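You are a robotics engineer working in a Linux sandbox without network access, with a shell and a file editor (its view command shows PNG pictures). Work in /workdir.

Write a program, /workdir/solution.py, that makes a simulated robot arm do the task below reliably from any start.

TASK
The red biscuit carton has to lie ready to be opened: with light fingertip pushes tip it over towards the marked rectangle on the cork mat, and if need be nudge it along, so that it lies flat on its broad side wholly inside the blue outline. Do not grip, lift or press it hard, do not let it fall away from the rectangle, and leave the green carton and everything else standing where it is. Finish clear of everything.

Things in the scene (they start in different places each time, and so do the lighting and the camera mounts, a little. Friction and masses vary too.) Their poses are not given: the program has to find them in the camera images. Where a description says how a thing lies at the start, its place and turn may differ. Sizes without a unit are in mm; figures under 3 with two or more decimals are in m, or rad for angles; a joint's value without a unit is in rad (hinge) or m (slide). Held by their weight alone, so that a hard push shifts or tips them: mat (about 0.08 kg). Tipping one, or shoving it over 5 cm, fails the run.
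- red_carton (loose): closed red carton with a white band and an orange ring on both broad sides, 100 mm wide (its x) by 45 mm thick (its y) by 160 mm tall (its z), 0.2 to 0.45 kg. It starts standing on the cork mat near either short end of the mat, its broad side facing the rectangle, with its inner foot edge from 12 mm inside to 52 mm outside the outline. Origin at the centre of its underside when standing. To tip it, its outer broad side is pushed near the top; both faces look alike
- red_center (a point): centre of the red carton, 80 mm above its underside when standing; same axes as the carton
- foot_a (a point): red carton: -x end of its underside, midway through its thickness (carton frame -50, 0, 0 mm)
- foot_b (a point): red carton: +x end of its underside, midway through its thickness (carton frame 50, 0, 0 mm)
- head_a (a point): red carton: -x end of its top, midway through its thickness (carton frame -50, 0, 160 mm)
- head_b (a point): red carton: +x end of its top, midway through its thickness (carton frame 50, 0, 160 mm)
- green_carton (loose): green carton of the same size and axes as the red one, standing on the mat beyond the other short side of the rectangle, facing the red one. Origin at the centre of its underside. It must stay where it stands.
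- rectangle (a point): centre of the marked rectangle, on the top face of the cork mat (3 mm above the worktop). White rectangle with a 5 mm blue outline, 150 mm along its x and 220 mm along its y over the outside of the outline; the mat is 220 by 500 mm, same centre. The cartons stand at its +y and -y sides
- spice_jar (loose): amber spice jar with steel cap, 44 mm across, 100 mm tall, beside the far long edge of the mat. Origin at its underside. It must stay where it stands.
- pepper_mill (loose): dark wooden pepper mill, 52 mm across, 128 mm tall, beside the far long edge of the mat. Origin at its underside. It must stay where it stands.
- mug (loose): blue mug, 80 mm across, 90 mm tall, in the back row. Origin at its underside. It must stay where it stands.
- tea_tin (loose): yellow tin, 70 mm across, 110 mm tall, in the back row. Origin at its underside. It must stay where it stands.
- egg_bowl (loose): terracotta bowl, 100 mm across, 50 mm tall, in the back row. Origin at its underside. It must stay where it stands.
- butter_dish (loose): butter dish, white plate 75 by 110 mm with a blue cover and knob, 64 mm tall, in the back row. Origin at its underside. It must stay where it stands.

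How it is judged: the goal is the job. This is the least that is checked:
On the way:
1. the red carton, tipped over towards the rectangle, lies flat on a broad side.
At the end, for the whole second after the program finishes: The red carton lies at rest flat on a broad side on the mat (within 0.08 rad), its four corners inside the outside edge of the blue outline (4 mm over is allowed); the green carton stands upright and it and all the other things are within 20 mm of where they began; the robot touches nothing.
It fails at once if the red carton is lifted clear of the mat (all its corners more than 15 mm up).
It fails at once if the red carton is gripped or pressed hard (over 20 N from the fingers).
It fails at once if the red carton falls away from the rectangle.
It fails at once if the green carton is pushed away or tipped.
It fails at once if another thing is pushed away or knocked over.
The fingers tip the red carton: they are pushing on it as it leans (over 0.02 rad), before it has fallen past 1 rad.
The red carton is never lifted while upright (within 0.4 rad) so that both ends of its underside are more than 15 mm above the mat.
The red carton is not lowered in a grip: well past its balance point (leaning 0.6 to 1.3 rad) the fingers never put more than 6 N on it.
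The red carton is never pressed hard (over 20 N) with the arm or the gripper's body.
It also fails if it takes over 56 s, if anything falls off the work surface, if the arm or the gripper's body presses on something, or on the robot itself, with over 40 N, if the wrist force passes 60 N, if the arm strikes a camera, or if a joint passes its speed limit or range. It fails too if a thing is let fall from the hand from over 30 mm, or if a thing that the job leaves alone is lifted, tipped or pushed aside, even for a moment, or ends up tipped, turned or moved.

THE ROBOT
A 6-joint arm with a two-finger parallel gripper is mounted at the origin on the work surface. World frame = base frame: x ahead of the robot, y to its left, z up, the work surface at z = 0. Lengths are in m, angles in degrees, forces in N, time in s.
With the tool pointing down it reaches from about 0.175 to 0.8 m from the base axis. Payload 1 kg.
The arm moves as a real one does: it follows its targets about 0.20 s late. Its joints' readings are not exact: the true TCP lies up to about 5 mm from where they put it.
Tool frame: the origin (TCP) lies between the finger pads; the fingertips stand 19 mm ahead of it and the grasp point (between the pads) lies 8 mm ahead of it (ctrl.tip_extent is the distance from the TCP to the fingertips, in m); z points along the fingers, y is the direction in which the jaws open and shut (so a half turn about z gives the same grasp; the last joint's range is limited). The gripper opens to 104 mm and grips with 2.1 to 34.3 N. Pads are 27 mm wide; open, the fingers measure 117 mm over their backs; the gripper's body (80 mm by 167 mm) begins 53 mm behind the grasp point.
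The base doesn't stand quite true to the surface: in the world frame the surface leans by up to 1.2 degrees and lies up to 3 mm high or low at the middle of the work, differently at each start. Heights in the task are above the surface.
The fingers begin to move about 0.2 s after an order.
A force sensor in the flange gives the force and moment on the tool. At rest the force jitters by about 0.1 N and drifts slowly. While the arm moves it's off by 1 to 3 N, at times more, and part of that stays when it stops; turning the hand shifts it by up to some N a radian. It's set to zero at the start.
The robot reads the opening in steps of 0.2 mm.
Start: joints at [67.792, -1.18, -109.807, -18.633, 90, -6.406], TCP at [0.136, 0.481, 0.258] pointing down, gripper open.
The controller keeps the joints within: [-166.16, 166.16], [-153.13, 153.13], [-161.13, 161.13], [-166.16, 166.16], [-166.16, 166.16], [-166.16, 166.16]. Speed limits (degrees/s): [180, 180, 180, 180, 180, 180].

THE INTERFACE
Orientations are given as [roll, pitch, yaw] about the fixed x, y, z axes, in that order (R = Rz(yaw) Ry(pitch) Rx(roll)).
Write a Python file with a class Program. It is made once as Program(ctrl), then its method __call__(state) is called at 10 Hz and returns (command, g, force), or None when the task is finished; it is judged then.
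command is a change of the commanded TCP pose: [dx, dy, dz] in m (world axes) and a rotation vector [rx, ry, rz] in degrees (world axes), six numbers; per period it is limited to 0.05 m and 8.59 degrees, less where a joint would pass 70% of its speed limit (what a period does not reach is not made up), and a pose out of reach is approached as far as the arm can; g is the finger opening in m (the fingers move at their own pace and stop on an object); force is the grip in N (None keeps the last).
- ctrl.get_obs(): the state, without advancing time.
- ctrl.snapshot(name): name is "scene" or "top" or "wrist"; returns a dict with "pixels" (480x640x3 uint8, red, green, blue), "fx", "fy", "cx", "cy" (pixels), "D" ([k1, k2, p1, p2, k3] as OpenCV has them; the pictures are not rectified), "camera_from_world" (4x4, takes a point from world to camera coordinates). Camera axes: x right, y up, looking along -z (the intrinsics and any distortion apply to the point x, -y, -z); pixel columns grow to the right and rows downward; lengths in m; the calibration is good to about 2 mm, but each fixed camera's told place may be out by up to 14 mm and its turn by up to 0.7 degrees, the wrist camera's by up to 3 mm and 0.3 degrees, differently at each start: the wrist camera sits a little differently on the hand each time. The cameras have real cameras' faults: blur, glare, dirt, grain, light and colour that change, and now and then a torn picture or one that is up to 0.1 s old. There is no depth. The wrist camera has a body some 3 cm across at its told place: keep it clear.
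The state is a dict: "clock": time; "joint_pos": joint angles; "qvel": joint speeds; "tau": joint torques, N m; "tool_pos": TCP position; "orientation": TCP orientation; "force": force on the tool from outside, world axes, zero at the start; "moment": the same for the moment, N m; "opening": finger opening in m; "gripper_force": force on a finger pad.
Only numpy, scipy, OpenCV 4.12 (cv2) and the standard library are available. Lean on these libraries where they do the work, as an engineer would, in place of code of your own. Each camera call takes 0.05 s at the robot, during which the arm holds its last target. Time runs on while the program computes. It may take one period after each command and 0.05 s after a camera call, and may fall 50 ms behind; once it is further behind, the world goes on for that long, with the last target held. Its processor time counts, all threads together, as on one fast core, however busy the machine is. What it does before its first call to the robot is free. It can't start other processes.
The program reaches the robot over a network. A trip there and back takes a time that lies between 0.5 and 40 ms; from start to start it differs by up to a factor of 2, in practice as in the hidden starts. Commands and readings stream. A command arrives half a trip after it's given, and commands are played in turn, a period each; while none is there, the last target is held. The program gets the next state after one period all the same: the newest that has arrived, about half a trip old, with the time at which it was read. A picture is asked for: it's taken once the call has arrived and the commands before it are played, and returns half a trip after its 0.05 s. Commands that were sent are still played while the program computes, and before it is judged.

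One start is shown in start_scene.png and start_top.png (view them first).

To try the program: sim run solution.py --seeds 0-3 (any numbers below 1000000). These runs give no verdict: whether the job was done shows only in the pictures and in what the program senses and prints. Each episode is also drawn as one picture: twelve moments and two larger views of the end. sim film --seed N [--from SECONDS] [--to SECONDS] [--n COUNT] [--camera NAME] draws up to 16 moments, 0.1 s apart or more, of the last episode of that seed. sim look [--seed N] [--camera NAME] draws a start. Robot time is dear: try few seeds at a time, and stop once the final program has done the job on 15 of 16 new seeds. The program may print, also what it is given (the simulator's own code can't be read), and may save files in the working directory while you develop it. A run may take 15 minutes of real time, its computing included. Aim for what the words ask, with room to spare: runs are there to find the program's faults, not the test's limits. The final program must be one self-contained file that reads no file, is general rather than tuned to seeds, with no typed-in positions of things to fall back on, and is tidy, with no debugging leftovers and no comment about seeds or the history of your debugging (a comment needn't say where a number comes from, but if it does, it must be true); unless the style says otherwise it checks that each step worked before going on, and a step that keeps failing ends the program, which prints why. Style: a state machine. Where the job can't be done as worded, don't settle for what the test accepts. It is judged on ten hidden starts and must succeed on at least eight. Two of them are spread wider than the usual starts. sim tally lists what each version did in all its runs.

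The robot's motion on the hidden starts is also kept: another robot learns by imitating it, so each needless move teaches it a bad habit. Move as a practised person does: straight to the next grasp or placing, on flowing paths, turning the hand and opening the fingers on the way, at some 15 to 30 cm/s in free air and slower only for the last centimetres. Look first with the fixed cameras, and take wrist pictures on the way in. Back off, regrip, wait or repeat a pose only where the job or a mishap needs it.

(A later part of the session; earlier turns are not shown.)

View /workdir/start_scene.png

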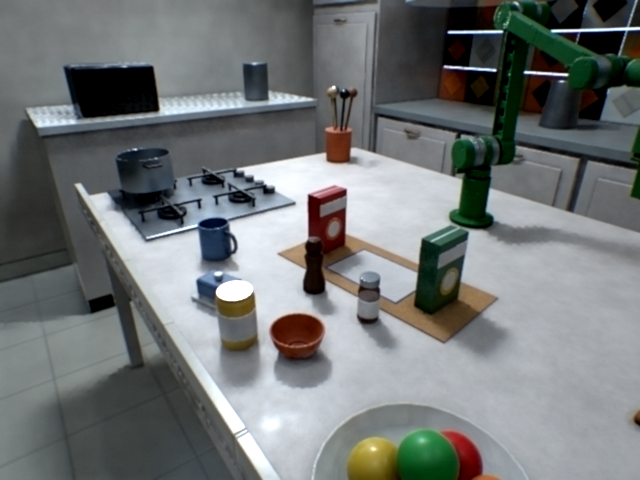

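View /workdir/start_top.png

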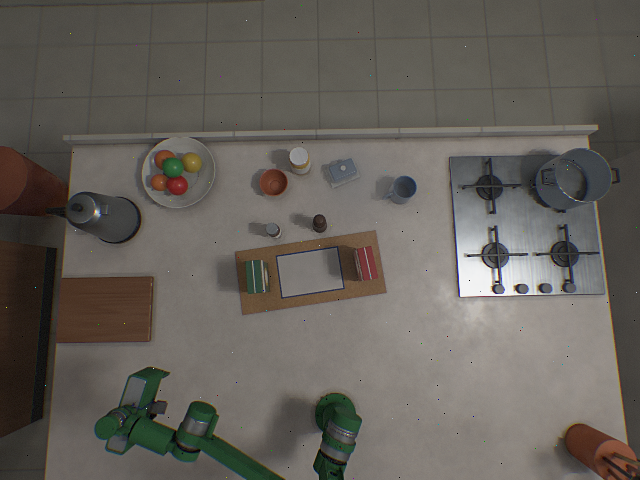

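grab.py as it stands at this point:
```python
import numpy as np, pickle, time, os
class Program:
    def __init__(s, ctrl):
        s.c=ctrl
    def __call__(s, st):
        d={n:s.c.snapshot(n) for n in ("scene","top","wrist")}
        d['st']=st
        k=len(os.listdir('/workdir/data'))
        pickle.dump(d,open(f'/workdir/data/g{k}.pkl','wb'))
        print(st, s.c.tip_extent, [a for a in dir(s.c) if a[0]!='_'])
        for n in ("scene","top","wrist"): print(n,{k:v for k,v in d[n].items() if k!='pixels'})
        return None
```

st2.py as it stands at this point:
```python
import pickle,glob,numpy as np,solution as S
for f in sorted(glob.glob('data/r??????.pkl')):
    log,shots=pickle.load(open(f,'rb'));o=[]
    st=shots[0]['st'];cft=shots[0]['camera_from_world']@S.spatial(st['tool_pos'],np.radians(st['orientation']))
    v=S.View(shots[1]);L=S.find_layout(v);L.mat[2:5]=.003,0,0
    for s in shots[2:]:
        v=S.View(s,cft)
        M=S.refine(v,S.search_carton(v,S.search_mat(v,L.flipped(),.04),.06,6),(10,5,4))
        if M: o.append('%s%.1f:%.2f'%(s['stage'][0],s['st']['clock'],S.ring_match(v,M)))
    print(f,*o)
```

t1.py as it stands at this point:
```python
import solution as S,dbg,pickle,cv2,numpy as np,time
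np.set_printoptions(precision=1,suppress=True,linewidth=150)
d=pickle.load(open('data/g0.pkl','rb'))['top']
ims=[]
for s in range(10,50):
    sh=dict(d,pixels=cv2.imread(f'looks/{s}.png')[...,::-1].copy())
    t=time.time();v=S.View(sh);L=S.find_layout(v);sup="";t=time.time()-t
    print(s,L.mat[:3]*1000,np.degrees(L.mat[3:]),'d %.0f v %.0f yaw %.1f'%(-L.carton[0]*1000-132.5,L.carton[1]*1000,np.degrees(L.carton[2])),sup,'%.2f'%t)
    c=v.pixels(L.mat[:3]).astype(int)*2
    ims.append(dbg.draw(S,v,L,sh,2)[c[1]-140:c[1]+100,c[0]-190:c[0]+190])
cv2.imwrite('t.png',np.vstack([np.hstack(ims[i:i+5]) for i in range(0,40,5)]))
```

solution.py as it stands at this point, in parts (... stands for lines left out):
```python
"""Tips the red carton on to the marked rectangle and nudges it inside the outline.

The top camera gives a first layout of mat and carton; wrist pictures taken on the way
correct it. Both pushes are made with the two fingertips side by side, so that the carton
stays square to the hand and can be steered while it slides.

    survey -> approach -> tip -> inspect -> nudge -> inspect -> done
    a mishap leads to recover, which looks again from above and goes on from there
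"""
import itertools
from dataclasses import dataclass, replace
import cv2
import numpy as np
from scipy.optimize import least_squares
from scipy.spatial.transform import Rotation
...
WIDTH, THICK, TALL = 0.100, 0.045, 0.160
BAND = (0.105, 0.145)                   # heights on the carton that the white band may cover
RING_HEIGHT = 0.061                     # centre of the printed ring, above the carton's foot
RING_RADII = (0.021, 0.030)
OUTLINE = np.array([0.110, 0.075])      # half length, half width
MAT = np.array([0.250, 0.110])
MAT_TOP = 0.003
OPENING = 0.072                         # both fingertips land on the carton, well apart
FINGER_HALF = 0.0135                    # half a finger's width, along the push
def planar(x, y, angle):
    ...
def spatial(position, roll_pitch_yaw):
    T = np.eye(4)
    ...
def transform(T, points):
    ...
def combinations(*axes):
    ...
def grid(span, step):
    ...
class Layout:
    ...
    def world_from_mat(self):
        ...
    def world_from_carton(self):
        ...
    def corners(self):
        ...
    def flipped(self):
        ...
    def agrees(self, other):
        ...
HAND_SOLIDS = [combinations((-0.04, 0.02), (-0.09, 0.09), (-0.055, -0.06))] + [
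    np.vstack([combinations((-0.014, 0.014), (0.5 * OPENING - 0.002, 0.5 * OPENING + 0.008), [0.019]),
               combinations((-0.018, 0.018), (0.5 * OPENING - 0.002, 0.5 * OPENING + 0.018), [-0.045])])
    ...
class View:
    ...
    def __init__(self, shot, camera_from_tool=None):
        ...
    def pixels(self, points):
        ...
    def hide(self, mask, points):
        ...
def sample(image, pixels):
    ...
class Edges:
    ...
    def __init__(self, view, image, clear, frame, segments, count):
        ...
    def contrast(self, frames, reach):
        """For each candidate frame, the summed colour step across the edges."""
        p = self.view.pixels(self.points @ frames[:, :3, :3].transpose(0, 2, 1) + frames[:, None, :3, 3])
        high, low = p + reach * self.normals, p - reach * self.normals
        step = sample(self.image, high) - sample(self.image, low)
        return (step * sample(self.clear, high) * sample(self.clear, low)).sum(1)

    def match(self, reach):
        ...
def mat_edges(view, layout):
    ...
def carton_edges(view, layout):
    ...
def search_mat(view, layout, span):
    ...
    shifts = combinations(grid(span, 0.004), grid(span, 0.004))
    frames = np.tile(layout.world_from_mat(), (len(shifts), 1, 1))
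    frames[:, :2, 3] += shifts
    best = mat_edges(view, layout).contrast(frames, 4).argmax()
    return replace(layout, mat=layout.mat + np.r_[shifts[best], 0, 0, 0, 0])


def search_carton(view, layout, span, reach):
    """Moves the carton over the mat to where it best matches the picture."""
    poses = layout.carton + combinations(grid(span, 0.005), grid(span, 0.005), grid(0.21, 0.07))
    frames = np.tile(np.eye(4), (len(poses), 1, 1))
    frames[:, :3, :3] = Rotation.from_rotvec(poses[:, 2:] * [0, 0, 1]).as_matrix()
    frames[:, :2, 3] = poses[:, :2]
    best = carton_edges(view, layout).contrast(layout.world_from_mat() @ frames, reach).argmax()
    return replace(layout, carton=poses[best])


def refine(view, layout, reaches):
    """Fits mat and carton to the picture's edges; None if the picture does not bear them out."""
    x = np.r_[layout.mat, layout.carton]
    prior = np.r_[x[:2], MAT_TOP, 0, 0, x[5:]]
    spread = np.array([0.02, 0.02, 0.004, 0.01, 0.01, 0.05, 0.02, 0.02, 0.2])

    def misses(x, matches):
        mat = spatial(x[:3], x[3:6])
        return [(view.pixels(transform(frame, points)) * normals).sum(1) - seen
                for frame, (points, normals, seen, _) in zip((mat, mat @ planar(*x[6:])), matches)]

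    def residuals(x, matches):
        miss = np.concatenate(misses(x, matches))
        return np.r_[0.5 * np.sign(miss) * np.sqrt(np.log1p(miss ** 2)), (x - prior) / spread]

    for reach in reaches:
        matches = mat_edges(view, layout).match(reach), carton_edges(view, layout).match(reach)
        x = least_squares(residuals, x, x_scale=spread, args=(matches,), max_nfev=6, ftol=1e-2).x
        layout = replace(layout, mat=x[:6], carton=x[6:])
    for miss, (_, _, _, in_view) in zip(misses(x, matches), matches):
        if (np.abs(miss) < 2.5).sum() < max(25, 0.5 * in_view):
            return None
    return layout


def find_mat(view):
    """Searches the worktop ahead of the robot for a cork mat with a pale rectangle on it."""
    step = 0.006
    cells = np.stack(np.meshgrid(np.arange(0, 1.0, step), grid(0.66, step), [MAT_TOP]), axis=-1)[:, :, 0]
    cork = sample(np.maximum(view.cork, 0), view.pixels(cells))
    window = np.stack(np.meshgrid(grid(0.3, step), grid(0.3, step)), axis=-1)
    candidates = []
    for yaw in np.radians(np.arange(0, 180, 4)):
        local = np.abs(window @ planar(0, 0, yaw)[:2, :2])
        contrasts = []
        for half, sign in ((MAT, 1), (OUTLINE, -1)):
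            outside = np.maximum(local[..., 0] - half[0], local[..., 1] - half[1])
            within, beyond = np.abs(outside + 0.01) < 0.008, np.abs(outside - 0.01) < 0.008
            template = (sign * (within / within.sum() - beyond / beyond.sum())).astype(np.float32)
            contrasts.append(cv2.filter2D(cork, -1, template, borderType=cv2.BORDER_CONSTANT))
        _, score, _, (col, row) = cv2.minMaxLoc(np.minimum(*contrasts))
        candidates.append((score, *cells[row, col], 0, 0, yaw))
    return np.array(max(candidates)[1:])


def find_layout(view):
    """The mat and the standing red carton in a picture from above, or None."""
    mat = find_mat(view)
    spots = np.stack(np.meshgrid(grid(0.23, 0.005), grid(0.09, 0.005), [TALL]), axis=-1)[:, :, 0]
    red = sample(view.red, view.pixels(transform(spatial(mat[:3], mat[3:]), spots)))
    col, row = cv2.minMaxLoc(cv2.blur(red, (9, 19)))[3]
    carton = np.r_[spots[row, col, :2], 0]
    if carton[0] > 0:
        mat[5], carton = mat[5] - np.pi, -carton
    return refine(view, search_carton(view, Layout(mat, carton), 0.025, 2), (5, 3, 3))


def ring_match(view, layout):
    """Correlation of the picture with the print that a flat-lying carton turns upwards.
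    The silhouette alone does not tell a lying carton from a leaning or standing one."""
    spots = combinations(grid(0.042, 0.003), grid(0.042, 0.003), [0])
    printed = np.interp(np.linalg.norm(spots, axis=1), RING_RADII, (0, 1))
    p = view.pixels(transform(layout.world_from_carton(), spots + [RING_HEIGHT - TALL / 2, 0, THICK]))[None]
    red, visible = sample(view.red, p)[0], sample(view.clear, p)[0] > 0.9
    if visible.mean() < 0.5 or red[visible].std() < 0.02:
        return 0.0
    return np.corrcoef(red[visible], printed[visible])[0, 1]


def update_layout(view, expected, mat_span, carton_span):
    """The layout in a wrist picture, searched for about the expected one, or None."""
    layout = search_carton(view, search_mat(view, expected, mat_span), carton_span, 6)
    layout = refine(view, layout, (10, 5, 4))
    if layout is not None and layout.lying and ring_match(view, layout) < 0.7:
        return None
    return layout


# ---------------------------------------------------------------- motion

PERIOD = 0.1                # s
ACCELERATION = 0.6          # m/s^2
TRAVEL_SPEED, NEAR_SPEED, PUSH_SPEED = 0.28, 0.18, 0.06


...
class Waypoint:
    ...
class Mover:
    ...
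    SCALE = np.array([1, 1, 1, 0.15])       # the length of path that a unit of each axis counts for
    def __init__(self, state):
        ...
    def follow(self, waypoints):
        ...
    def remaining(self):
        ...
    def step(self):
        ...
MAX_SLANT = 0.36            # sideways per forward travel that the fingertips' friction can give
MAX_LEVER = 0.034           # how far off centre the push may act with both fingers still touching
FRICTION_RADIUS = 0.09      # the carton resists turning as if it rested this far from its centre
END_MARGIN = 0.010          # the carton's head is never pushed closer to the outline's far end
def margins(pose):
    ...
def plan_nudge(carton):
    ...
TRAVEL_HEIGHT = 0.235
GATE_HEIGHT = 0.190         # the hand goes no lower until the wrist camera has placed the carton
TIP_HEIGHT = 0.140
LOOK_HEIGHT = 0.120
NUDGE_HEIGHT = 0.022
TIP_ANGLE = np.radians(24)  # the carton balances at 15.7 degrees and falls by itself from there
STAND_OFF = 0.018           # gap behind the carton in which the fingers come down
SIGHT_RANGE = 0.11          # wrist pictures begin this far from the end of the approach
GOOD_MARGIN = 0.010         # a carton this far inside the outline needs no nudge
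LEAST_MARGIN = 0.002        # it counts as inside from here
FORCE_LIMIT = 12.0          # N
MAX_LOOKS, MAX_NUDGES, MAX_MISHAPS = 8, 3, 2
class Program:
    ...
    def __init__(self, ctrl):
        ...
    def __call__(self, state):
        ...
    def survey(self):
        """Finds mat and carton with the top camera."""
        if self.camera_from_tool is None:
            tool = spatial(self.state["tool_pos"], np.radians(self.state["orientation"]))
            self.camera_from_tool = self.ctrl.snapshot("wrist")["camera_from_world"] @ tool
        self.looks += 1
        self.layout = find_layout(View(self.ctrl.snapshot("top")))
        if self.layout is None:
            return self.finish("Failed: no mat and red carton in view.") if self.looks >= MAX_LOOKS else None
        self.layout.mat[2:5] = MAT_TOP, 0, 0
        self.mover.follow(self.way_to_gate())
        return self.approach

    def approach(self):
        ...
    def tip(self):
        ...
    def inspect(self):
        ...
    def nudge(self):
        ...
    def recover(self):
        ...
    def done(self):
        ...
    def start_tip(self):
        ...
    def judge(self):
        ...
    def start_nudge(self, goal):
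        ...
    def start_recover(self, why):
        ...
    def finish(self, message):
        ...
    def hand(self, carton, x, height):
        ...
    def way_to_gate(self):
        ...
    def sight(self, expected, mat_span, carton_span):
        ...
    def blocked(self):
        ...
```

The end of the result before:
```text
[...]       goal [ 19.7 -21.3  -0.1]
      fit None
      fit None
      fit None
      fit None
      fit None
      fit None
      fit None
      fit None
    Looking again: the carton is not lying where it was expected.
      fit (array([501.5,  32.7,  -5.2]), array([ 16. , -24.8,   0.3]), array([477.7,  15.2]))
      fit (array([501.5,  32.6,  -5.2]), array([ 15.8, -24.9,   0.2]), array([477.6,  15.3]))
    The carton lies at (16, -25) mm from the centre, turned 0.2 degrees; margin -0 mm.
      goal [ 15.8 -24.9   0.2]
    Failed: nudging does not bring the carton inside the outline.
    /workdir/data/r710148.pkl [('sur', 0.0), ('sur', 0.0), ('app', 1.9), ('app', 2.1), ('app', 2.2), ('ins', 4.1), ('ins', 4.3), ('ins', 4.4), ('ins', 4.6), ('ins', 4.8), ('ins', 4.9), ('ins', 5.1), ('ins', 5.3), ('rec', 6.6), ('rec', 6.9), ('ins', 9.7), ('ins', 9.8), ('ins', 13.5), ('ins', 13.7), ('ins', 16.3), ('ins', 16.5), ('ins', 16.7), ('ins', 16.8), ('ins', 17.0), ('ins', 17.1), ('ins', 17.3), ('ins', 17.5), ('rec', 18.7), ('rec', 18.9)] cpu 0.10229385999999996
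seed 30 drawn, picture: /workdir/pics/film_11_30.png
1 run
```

```bash
cd /workdir; python3 - <<'E'
import pickle,cv2,numpy as np,solution as S,dbg
log,shots=pickle.load(open('data/r710148.pkl','rb'))
st=shots[0]['st'];cft=shots[0]['camera_from_world']@S.spatial(st['tool_pos'],np.radians(st['orientation']))
L=S.find_layout(S.View(shots[1]));L=S.Layout(np.r_[.5024,.032,-.0056,0,0,L.mat[5]],np.array([.0197,-.0213,0]),True)
ims=[]
for s in shots[19:25:2]:
    v=S.View(s,cft);M=S.search_carton(v,S.search_mat(v,L,.012),.03,6);R=S.refine(v,M,(10,5,4));print(M,R,S.ring_match(v,M))
    ims.append(dbg.draw(S,v,M,s))
cv2.imwrite('t.png',np.hstack(ims))
E
```

View /workdir/t.png

```text
Layout(mat=array([ 0.5024    ,  0.032     , -0.0056    ,  0.        ,  0.        ,
       -1.50889763]), carton=array([ 1.47000000e-02, -2.63000000e-02, -2.77555756e-17]), lying=True) Layout(mat=array([ 5.02350323e-01,  3.21793088e-02, -5.56739190e-03, -3.82959773e-04,
       -3.93720754e-03, -1.51381935e+00]), carton=array([ 0.01584166, -0.02469715,  0.00500001]), lying=True) 0.6737224576892142
Layout(mat=array([ 0.5024    ,  0.032     , -0.0056    ,  0.        ,  0.        ,
       -1.50889763]), carton=array([ 1.47000000e-02, -2.63000000e-02, -2.77555756e-17]), lying=True) Layout(mat=array([ 5.02382124e-01,  3.20994934e-02, -5.49075607e-03, -1.09911180e-03,
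       -4.62342176e-03, -1.51354278e+00]), carton=array([ 0.0155489 , -0.024783  ,  0.00545119]), lying=True) 0.673995573284049
Layout(mat=array([ 0.5024    ,  0.032     , -0.0056    ,  0.        ,  0.        ,
       -1.50889763]), carton=array([ 1.47000000e-02, -2.63000000e-02, -2.77555756e-17]), lying=True) Layout(mat=array([ 5.02356664e-01,  3.21955333e-02, -5.54393251e-03, -2.53904405e-04,
       -4.44439229e-03, -1.51353205e+00]), carton=array([ 0.01567975, -0.02473259,  0.00422639]), lying=True) 0.6819081937705492
```

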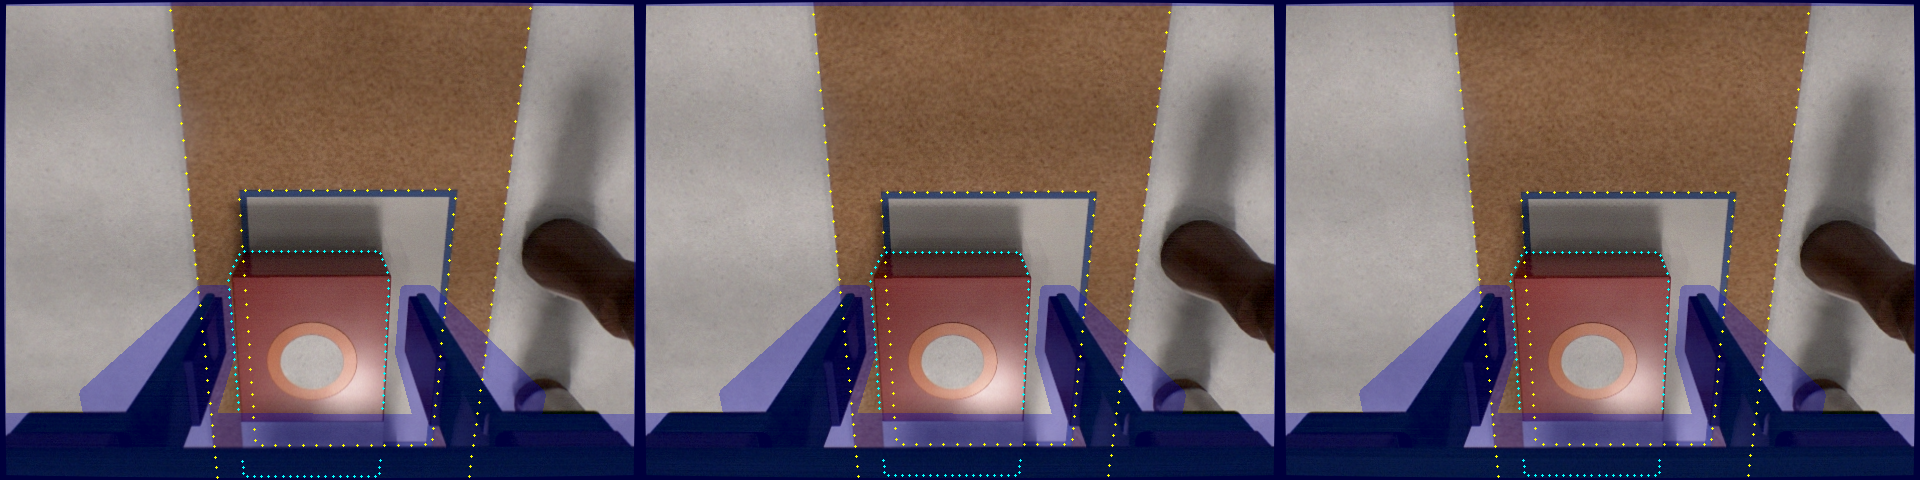

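```bash
cd /workdir; python3 - <<'E'
s=open('solution.py').read()
a=s.index("def ring_match");b=s.index("def update_layout")
s=s[:a]+'''def ring_match(view, layout):
    """The share of the ring, on a flat-lying carton's upper face, that is seen with white inside it
    and red outside. The silhouette alone does not tell a lying carton from a leaning or standing one."""
    angles = np.radians(np.arange(0, 360, 10))
    spokes = np.c_[np.cos(angles), np.sin(angles), np.zeros_like(angles)]
    spots = np.array([(RING_RADII[0] - 0.004) * spokes, (RING_RADII[1] + 0.004) * spokes])
    p = view.pixels(transform(layout.world_from_carton(), spots + [RING_HEIGHT - TALL / 2, 0, THICK]))
    (inside, outside), visible = sample(view.red, p), sample(view.clear, p).min(0) > 0.9
    return (visible & (outside > 3 * inside + 0.05)).sum() / max(visible.sum(), len(angles) / 2)


'''+s[b:]
s=s.replace("ring_match(view, layout) < 0.7:","ring_match(view, layout) < 0.7:")
open('solution.py','w').write(s)
E
sed -i 's/S.search_carton(v,S.search_mat(v,L.flipped(),.04),.06,6)/S.search_carton(v,S.search_mat(v,E,.04),.06,6)/; s/^        v=S.View(s,cft)/        v=S.View(s,cft);E=L.flipped();E.carton[0]=0 if s["st"]["clock"]>13 else E.carton[0]/' st2.py; python3 st2.py
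```

```text
data/r2efebb.pkl a2.1:0.26 i4.1:0.06 i4.3:0.00 i4.4:0.00 i4.6:0.06 i4.8:0.03 i4.9:0.00 i5.1:0.00 i5.3:0.03 r6.9:0.00 r7.0:0.00
data/r6d38db.pkl a2.4:0.65 a2.8:0.17 i5.3:1.00 i5.5:1.00 i8.1:1.00 i8.2:1.00
data/r710148.pkl a2.1:0.26 i4.1:0.06 i4.3:0.00 i4.4:0.00 i4.6:0.06 i4.8:0.03 i4.9:0.00 i5.1:0.00 i5.3:0.03 r6.9:0.00 i9.7:0.93 i9.8:1.00 i13.5:0.94 i13.7:0.97 i16.3:1.00 i16.5:1.00 i16.7:1.00 i16.8:1.00 i17.0:1.00 i17.1:1.00 i17.3:1.00 i17.5:1.00 r18.7:1.00 r18.9:1.00
data/r87c5c0.pkl i10.5:1.00 i10.7:1.00 i14.5:1.00 i14.6:1.00
data/r9329bb.pkl a2.3:0.33 a2.5:0.25 i5.0:1.00 i5.2:1.00 i8.6:1.00 i8.7:1.00
data/ra0c9ab.pkl a2.2:0.39 i5.0:1.00 i5.2:1.00
data/rb1851b.pkl a2.0:0.28 a2.2:0.29 i4.8:1.00 i4.9:1.00
```

```bash
cd /workdir; sed -i 's/ring_match(view, layout) < 0.7:/ring_match(view, layout) < 0.75:/' solution.py
for s in $(seq 50 139); do f=$(sim look --seed $s --camera top | awk '{print $2}'); mv $f looks/$s.png; done
cat > t2.py <<'E'
import solution as S,dbg,pickle,cv2,numpy as np
d=pickle.load(open('data/g1.pkl','rb'))['top']
def stats(v,L):
    out=[]
    for e in S.mat_edges(v,L),S.carton_edges(v,L):
        P,N,seen,n=e.match(3); m=(v.pixels(S.transform(e.frame,P))*N).sum(1)-seen
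        out+=[(np.abs(m)<2.5).sum()/n]
    return out
R=[];ims=[]
for s in range(10,140):
    sh=dict(d,pixels=cv2.imread(f'looks/{s}.png')[...,::-1].copy())
    v=S.View(sh);L=S.find_layout(v)
    if L is None: print(s,'NONE');continue
    r=[s,*stats(v,L),-L.carton[0]*1000-132.5,L.carton[1]*1000,np.degrees(L.carton[2]),(np.degrees(L.mat[5])%180)-90];R.append(r)
    if r[1]<.85 or r[2]<.7 or abs(r[4])>15 or abs(r[5])>5.5 or not -15<r[3]<56:
        print(np.round(r,2).tolist());c=v.pixels(L.mat[:3]).astype(int)*2
        ims.append(dbg.draw(S,v,L,sh,2)[c[1]-140:c[1]+100,c[0]-190:c[0]+190])
print(np.percentile(R,[0,5,50,95,100],axis=0).round(2))
while len(ims)%5: ims.append(ims[0]*0)
cv2.imwrite('t.png',np.vstack([np.hstack(ims[i:i+5]) for i in range(0,len(ims),5)]))
E
python3 t2.py
```

View /workdir/t.png

```text
[41.0, 0.97, 0.61, 24.72, 22.12, 1.07, 10.11]
[59.0, 0.71, 0.59, 49.97, -1.36, 2.49, -6.5]
[70.0, 1.0, 0.69, 41.96, -3.45, -3.79, 14.49]
[71.0, 1.0, 0.64, -4.06, -7.88, -1.88, 3.88]
[76.0, 1.0, 0.74, 12.76, -10.44, 5.85, 6.44]
[88.0, 0.98, 0.57, 53.87, 6.22, 3.19, 5.0]
[126.0, 1.0, 0.57, -2.39, -10.05, 3.1, 16.09]
[[ 10.     0.71   0.57  -9.49 -12.95  -4.46 -18.76]
 [ 16.45   0.94   0.7   -4.02  -9.7   -3.04 -17.49]
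 [ 74.5    1.     0.97  23.4    1.56   0.42  -1.67]
 [132.55   1.     1.    49.98   9.33   3.44  15.07]
 [139.     1.     1.    54.95  22.12   5.85  16.65]]
```

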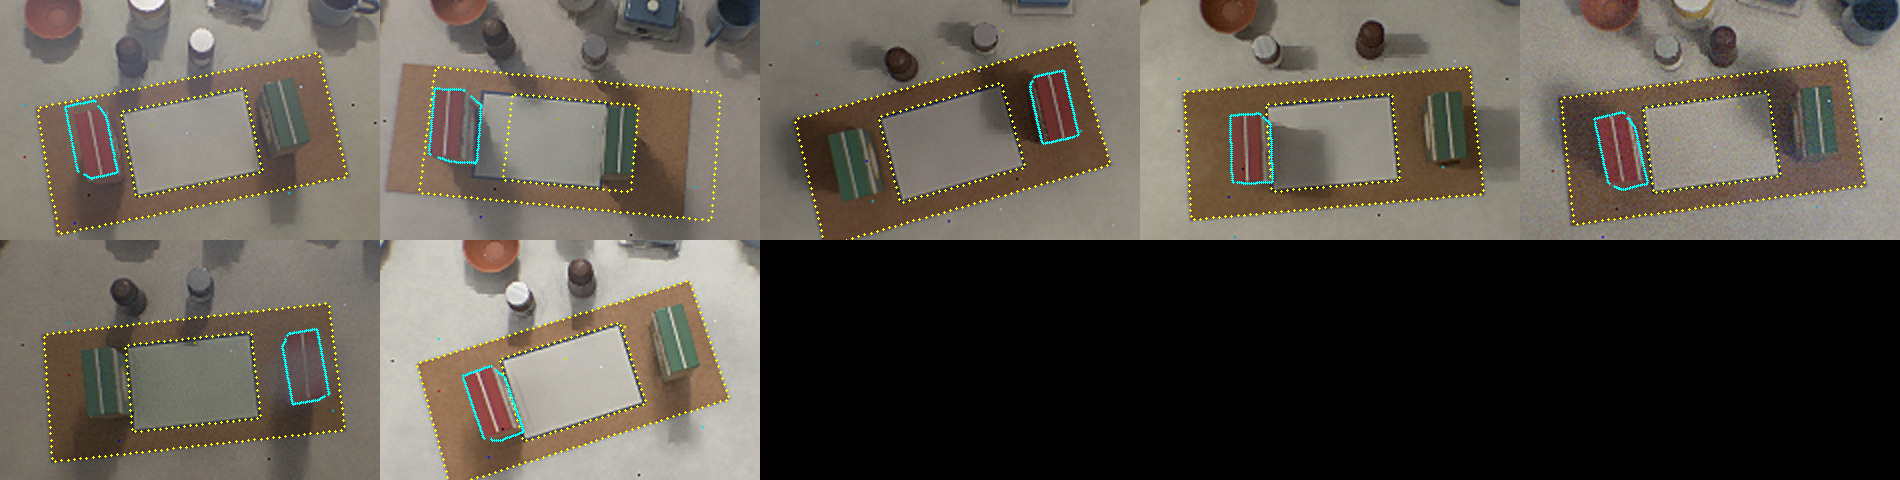

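```bash
cd /workdir; python3 - <<'E'
s=open('solution.py').read()
s=s.replace("cv2.minMaxLoc(np.minimum(*contrasts))","cv2.minMaxLoc(np.prod(np.maximum(contrasts, 0), axis=0))")
s=s.replace('''def refine(view, layout, reaches):
    """Fits mat and carton to the picture's edges; None if the picture does not bear them out."""''','''def refine(view, layout, reaches, shares):
    """Fits mat and carton to the picture's edges. None unless the given shares of the mat's
    and the carton's visible edges bear the fit out."""''')
s=s.replace('''    for miss, (_, _, _, in_view) in zip(misses(x, matches), matches):
        if (np.abs(miss) < 2.5).sum() < max(25, 0.5 * in_view):''','''    for miss, (_, _, _, in_view), share in zip(misses(x, matches), matches, shares):
        if (np.abs(miss) < 2.5).sum() < max(25, share * in_view):''')
s=s.replace("0.025, 2), (5, 3, 3))","0.025, 2), (5, 3, 3), (0.6, 0.3))").replace("(10, 5, 4))","(10, 5, 4), (0.5, 0.5))")
open('solution.py','w').write(s)
E
python3 t2.py
```

View /workdir/t.png

```text
[41.0, 0.97, 0.61, 24.72, 22.12, 1.07, 10.11]
[59.0, 0.95, 0.6, -2.76, -1.49, 2.26, -6.47]
[70.0, 1.0, 0.69, 41.96, -3.45, -3.79, 14.49]
[71.0, 1.0, 0.64, -4.06, -7.88, -1.88, 3.88]
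[76.0, 1.0, 0.74, 12.76, -10.44, 5.85, 6.44]
[88.0, 0.98, 0.57, 53.87, 6.22, 3.19, 5.0]
[126.0, 1.0, 0.57, -2.44, -9.95, 3.08, 16.1]
[[ 10.     0.91   0.57  -9.49 -12.95  -4.46 -18.76]
 [ 16.45   0.95   0.7   -3.93  -9.64  -3.04 -17.49]
 [ 74.5    1.     0.97  23.21   1.58   0.42  -1.67]
 [132.55   1.     1.    49.87   9.3    3.44  15.07]
 [139.     1.     1.    54.95  22.12   5.85  16.65]]
```

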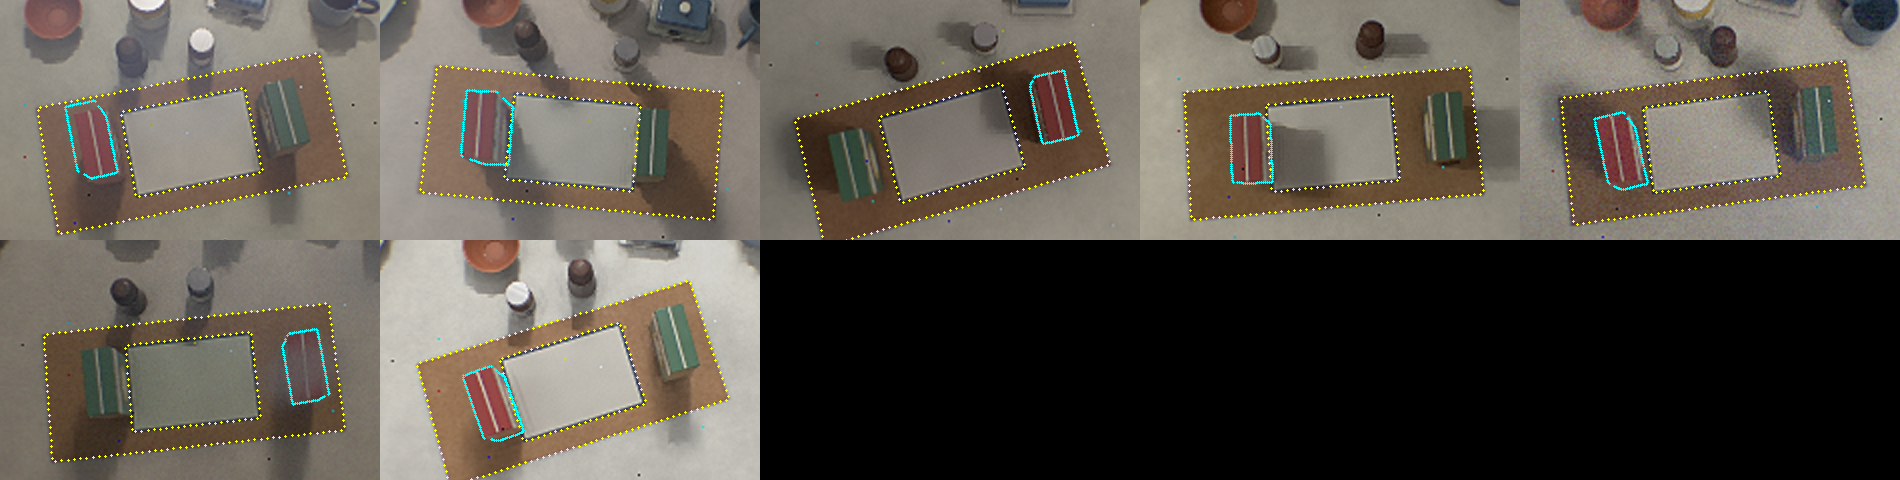

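```bash
cd /workdir; sim run solution.py --seeds 1000-1007
```

```text
seed 1000: ran (10.49 s, 0.19 s of it while the program computed)
  peaks (forces smoothed over 0.04 s; joint_speed as a share of its limit): {'wrist_N': 2.39, 'joint_speed': 0.32}
  printed:
    The carton lies at (-28, 3) mm from the centre, turned 1.6 degrees; margin 0 mm.
    The carton lies at (2, 2) mm from the centre, turned 0.4 degrees; margin 22 mm.
    Done: the carton lies inside the outline.
seed 1001: ran (6.64 s, 0.38 s of it while the program computed)
  peaks (forces smoothed over 0.04 s; joint_speed as a share of its limit): {'wrist_N': 1.49, 'joint_speed': 0.3}
  printed:
    Looking again: the standing carton is not where it was expected.
    Failed: the carton cannot be found again.
seed 1002: ran (9.72 s, 0.19 s of it while the program computed)
  peaks (forces smoothed over 0.04 s; joint_speed as a share of its limit): {'wrist_N': 2.95, 'joint_speed': 0.23}
  printed:
    The carton lies at (-52, -5) mm from the centre, turned -1.3 degrees; margin -23 mm.
    The carton lies at (3, -2) mm from the centre, turned -0.1 degrees; margin 23 mm.
    Done: the carton lies inside the outline.
seed 1003: ran (11.24 s, 0.19 s of it while the program computed)
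  peaks (forces smoothed over 0.04 s; joint_speed as a share of its limit): {'wrist_N': 1.22, 'joint_speed': 0.3}
  printed:
    The carton lies at (-39, -9) mm from the centre, turned 1.3 degrees; margin -10 mm.
    The carton lies at (1, -1) mm from the centre, turned 0.2 degrees; margin 24 mm.
    Done: the carton lies inside the outline.
seed 1004: ran (9.78 s, 0.17 s of it while the program computed)
  peaks (forces smoothed over 0.04 s; joint_speed as a share of its limit): {'wrist_N': 2.0, 'joint_speed': 0.24}
  printed:
    The carton lies at (-67, 2) mm from the centre, turned -0.7 degrees; margin -38 mm.
    The carton lies at (-3, 1) mm from the centre, turned 0.2 degrees; margin 24 mm.
    Done: the carton lies inside the outline.
seed 1005: ran (9.77 s, 0.17 s of it while the program computed)
  peaks (forces smoothed over 0.04 s; joint_speed as a share of its limit): {'wrist_N': 1.54, 'joint_speed': 0.28}
  printed:
    The carton lies at (-82, 8) mm from the centre, turned -0.1 degrees; margin -53 mm.
    The carton lies at (-7, 1) mm from the centre, turned -0.1 degrees; margin 23 mm.
    Done: the carton lies inside the outline.
seed 1006: ran (10.95 s, 0.17 s of it while the program computed)
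  peaks (forces smoothed over 0.04 s; joint_speed as a share of its limit): {'wrist_N': 3.68, 'joint_speed': 0.31}
  printed:
    The carton lies at (-43, -8) mm from the centre, turned -0.3 degrees; margin -13 mm.
    The carton lies at (7, -1) mm from the centre, turned 0.1 degrees; margin 23 mm.
    Done: the carton lies inside the outline.
seed 1007: ran (10.01 s, 0.17 s of it while the program computed)
  peaks (forces smoothed over 0.04 s; joint_speed as a share of its limit): {'wrist_N': 1.85, 'joint_speed': 0.2}
  printed:
    The carton lies at (-75, -2) mm from the centre, turned -1.3 degrees; margin -46 mm.
    The carton lies at (-5, -0) mm from the centre, turned -0.6 degrees; margin 24 mm.
    Done: the carton lies inside the outline.
seed 1000 drawn, picture: /workdir/pics/film_19_1000.png
seed 1001 drawn, picture: /workdir/pics/film_19_1001.png
seed 1002 drawn, picture: /workdir/pics/film_19_1002.png
seed 1003 drawn, picture: /workdir/pics/film_19_1003.png
seed 1004 drawn, picture: /workdir/pics/film_19_1004.png
seed 1005 drawn, picture: /workdir/pics/film_19_1005.png
seed 1006 drawn, picture: /workdir/pics/film_19_1006.png
seed 1007 drawn, picture: /workdir/pics/film_19_1007.png
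8 run
```

```bash
cd /workdir; cat solution.py rec.py > dev.py; sim run dev.py --seeds 1001 | grep -v 'fit None'; cat > ov2.py <<'E'
import pickle,cv2,sys,glob,os,numpy as np,solution as S,dbg
np.set_printoptions(precision=3,suppress=True,linewidth=200)
f=sys.argv[1] if len(sys.argv)>1 else max(glob.glob('data/r*.pkl'),key=os.path.getmtime)
log,shots=pickle.load(open(f,'rb'))
st=shots[0]['st'];cft=shots[0]['camera_from_world']@S.spatial(st['tool_pos'],np.radians(st['orientation']))
v=S.View(shots[1]);L=S.find_layout(v);print(L);ims=[dbg.draw(S,v,L,shots[1])];low=[cv2.cvtColor((v.red*255).astype('u1'),8)];L.mat[2:5]=.003,0,0
for s in shots[3],shots[7],shots[-1]:
    v=S.View(s,cft);M=S.search_carton(v,S.search_mat(v,L,.04),.03,6);M=S.refine(v,M,(10,5,4),(0,0)) or M;print(M)
    for e in S.mat_edges(v,M),S.carton_edges(v,M):
        P,N,seen,n=e.match(4); m=(v.pixels(S.transform(e.frame,P))*N).sum(1)-seen;print((np.abs(m)<2.5).sum(),n)
    ims.append(dbg.draw(S,v,M,s));low.append((np.dstack([v.cork*0,v.cork*.5+.5,v.red])*255).astype('u1'))
cv2.imwrite('t.png',cv2.resize(np.vstack([np.hstack(ims),np.hstack(low)]),None,fx=.78,fy=.78,interpolation=cv2.INTER_AREA))
E
python3 ov2.py
```

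View /workdir/t.png

```text
seed 1001: ran (6.87 s, 0.6 s of it while the program computed)
  peaks (forces smoothed over 0.04 s; joint_speed as a share of its limit): {'wrist_N': 1.49, 'joint_speed': 0.3}
  printed:
    Looking again: the standing carton is not where it was expected.
    Failed: the carton cannot be found again.
    /workdir/data/rdefbae.pkl [('sur', 0.0), ('sur', 0.0), ('app', 1.9), ('app', 2.1), ('app', 2.2), ('app', 2.4), ('app', 2.6), ('app', 2.7), ('app', 2.9), ('app', 3.1), ('rec', 3.9), ('rec', 4.1), ('rec', 4.3), ('rec', 4.6), ('rec', 4.8), ('rec', 5.0), ('rec', 5.2), ('rec', 5.5)] cpu 0.11216495000000004
seed 1001 drawn, picture: /workdir/pics/film_20_1001.png
1 run
Layout(mat=array([ 0.433, -0.092, -0.004,  0.   ,  0.003, -1.365]), carton=array([-0.213,  0.048, -0.018]), lying=False)
Layout(mat=array([ 0.429, -0.084,  0.003,  0.   ,  0.   , -1.365]), carton=array([-0.228,  0.023,  0.052]), lying=False)
11 20
0 65
Layout(mat=array([ 0.429, -0.084,  0.003,  0.   ,  0.   , -1.365]), carton=array([-0.233,  0.038,  0.052]), lying=False)
33 35
2 77
Layout(mat=array([ 0.429, -0.084,  0.003,  0.   ,  0.   , -1.365]), carton=array([-0.233,  0.038, -0.018]), lying=False)
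25 27
3 80
```

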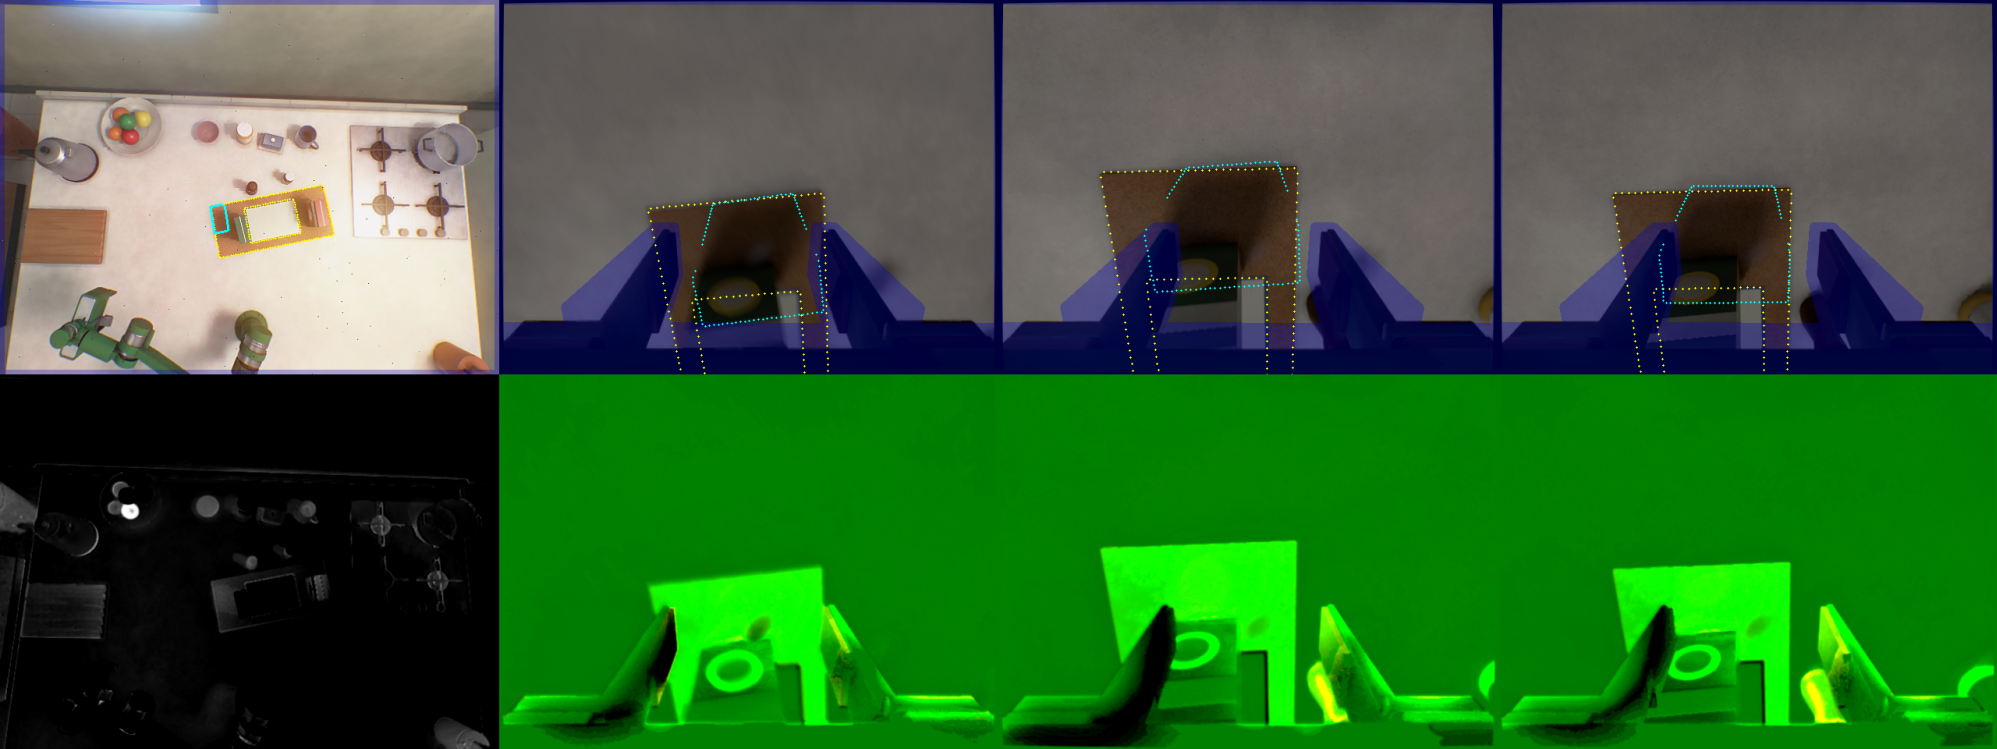

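```bash
cd /workdir; python3 - <<'E'
s=open('solution.py').read()
a=s.index("def search_carton");b=s.index("    x = np.r_[layout.mat, layout.carton]")
s=s[:a]+'''def search_carton(sights, span, reach):
    """Moves the carton over the mat to where it best matches the pictures. sights are pairs
    of a view and the layout as that view has it. Returns the mean contrast there and the pose."""
    poses = sights[0][1].carton + combinations(grid(span, 0.005), grid(span, 0.005), grid(0.14, 0.07))
    frames = np.tile(np.eye(4), (len(poses), 1, 1))
    frames[:, :3, :3] = Rotation.from_rotvec(poses[:, 2:] * [0, 0, 1]).as_matrix()
    frames[:, :2, 3] = poses[:, :2]
    contrast = np.mean([carton_edges(view, layout).contrast(layout.world_from_mat() @ frames, reach)
                        for view, layout in sights], axis=0)
    return contrast.max(), poses[contrast.argmax()]


def refine(view, layout, reaches):
    """Fits mat and carton to the picture's edges. Returns the layout and, for mat and carton,
    the share of the visible edges that bear it out."""
'''+s[b:]
a=s.index("    for miss, (_, _, _, in_view), share");b=s.index("def find_mat")
s=s[:a]+'''    return layout, [(np.abs(miss) < 2.5).sum() / max(in_view, 50)
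                    for miss, (_, _, _, in_view) in zip(misses(x, matches), matches)]


'''+s[b:]
a=s.index("def find_layout");b=s.index("def ring_match")
s=s[:a]+'''def find_layout(top, scene):
    """The mat and the standing red carton from the fixed cameras, or None. Glare can wash the red
    out of either picture, so the carton is sought in both, at both ends of the rectangle."""
    beyond_end = np.array([-OUTLINE[0] - THICK, 0, 0])
    layout, (support, _) = refine(top, Layout(find_mat(top), beyond_end), (5, 3, 3))
    layout = Layout(np.r_[layout.mat[:2], MAT_TOP, 0, 0, layout.mat[5]], beyond_end)
    mats = layout.mat, search_mat(scene, layout, 0.06).mat
    ends = []
    for half_turn in np.outer((0, np.pi), [0, 0, 0, 0, 0, 1]):
        sights = [(view, Layout(mat + half_turn, beyond_end)) for view, mat in zip((top, scene), mats)]
        contrast, carton = search_carton(sights, 0.045, 2)
        ends.append((contrast, Layout(layout.mat + half_turn, carton)))
    (weaker, _), (stronger, layout) = sorted(ends, key=lambda end: end[0])
    return layout if support > 0.6 and stronger > max(0.08, 1.3 * weaker) else None


'''+s[b:]
a=s.index("    layout = search_carton(view, search_mat(view, expected");b=s.index("# ---------------------------------------------------------------- motion")
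s=s[:a]+'''    layout = search_mat(view, expected, mat_span)
    _, carton = search_carton([(view, layout)], carton_span, 6)
    layout, support = refine(view, replace(layout, carton=carton), (10, 5, 4))
    if min(support) < 0.5 or (layout.lying and ring_match(view, layout) < 0.75):
        return None
    return layout


'''+s[b:]
s=s.replace("the summed colour step","the mean colour step").replace("sample(self.clear, low)).sum(1)","sample(self.clear, low)).mean(1)")
s=s.replace('find_layout(View(self.ctrl.snapshot("top")))','find_layout(View(self.ctrl.snapshot("top")), View(self.ctrl.snapshot("scene")))')
s=s.replace("        self.layout.mat[2:5] = MAT_TOP, 0, 0\n","")
s=s.replace("with the top camera.","with the fixed cameras.").replace("The top camera gives a first","The fixed cameras give a first")
open('solution.py','w').write(s)
E
cat > grab.py <<'E'
import pickle, os
class Program:
    def __init__(s, ctrl): s.c=ctrl
    def __call__(s, st):
        n=f'/workdir/data/g{os.urandom(2).hex()}.pkl';print(n)
        pickle.dump({n:s.c.snapshot(n) for n in ("scene","top")},open(n,'wb'))
E
sim run grab.py --seeds 1001,41,39,59,88,126,4,2,27,48 | grep -E '^seed|data'|paste - -
cat > t3.py <<'E'
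import solution as S,dbg,pickle,cv2,numpy as np,glob,time
np.set_printoptions(precision=1,suppress=True)
sc=S.search_carton;log=[]
def f(*a):
    r=sc(*a);log.append((a[0],r));return r
S.search_carton=f;ims=[]
for n in sorted(glob.glob('data/g*.pkl')):
    d=pickle.load(open(n,'rb'));log.clear();t=time.time()
    L=S.find_layout(S.View(d['top']),S.View(d['scene']));t=time.time()-t
    sights,r=max(log,key=lambda l:l[1][0])
    print(n,L is not None,['%.2f'%l[1][0] for l in log],r[1]*[1e3,1e3,57],(sights[1][1].mat-sights[0][1].mat)[:2]*1e3,'%.2f'%t)
    for (v,M),k in zip(sights,('top','scene')):
        c=v.pixels(M.mat[:3]+[0,0,.04]).astype(int)*2
        ims.append(dbg.draw(S,v,S.replace(M,carton=r[1]),d[k],2)[c[1]-160:c[1]+140,c[0]-165:c[0]+165])
cv2.imwrite('t.png',np.vstack([np.hstack(ims[i:i+6]) for i in range(0,len(ims),6)]))
E
python3 t3.py
```

View /workdir/t.png

```text
seed 1001: ran (1.42 s)	    /workdir/data/g1676.pkl
seed 41: ran (1.43 s)	    /workdir/data/g3760.pkl
seed 39: ran (1.42 s)	    /workdir/data/gbd14.pkl
seed 59: ran (1.42 s)	    /workdir/data/g7457.pkl
seed 88: ran (1.42 s)	    /workdir/data/gff48.pkl
seed 126: ran (1.42 s)	    /workdir/data/g15a4.pkl
seed 4: ran (1.42 s)	    /workdir/data/g874a.pkl
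seed 2: ran (1.43 s)	    /workdir/data/g51af.pkl
seed 27: ran (1.42 s)	    /workdir/data/gc82d.pkl
seed 48: ran (1.42 s)	    /workdir/data/ga731.pkl
data/g0.pkl True ['0.48', '0.03'] [-130.    0.    4.] [-28. -16.] 0.29
data/g1.pkl True ['0.34', '0.03'] [-175.    0.    8.] [ 28. -12.] 0.27
data/g15a4.pkl True ['0.04', '0.46'] [-130.   -5.    4.] [ 0. 20.] 0.25
data/g1676.pkl True ['0.16', '0.04'] [-170.    5.    0.] [-4.  8.] 0.26
data/g3760.pkl True ['0.04', '0.40'] [-145.   15.    0.] [ -4. -12.] 0.27
data/g51af.pkl True ['0.41', '0.04'] [-145.    5.   -4.] [-8. 28.] 0.26
data/g7457.pkl True ['0.01', '0.39'] [-135.  -10.    8.] [-12.   0.] 0.25
data/g874a.pkl True ['0.46', '0.02'] [-150.  -10.    0.] [  0. -12.] 0.28
data/ga731.pkl True ['0.02', '0.62'] [-180.    5.    0.] [-4.  0.] 0.27
data/gbd14.pkl True ['0.03', '0.44'] [-170.    5.    0.] [ 4. 12.] 0.26
data/gc82d.pkl True ['0.49', '0.02'] [-125.    5.   -4.] [ 4. 20.] 0.28
data/gff48.pkl True ['0.28', '0.03'] [-170.    5.    4.] [8. 4.] 0.29
```

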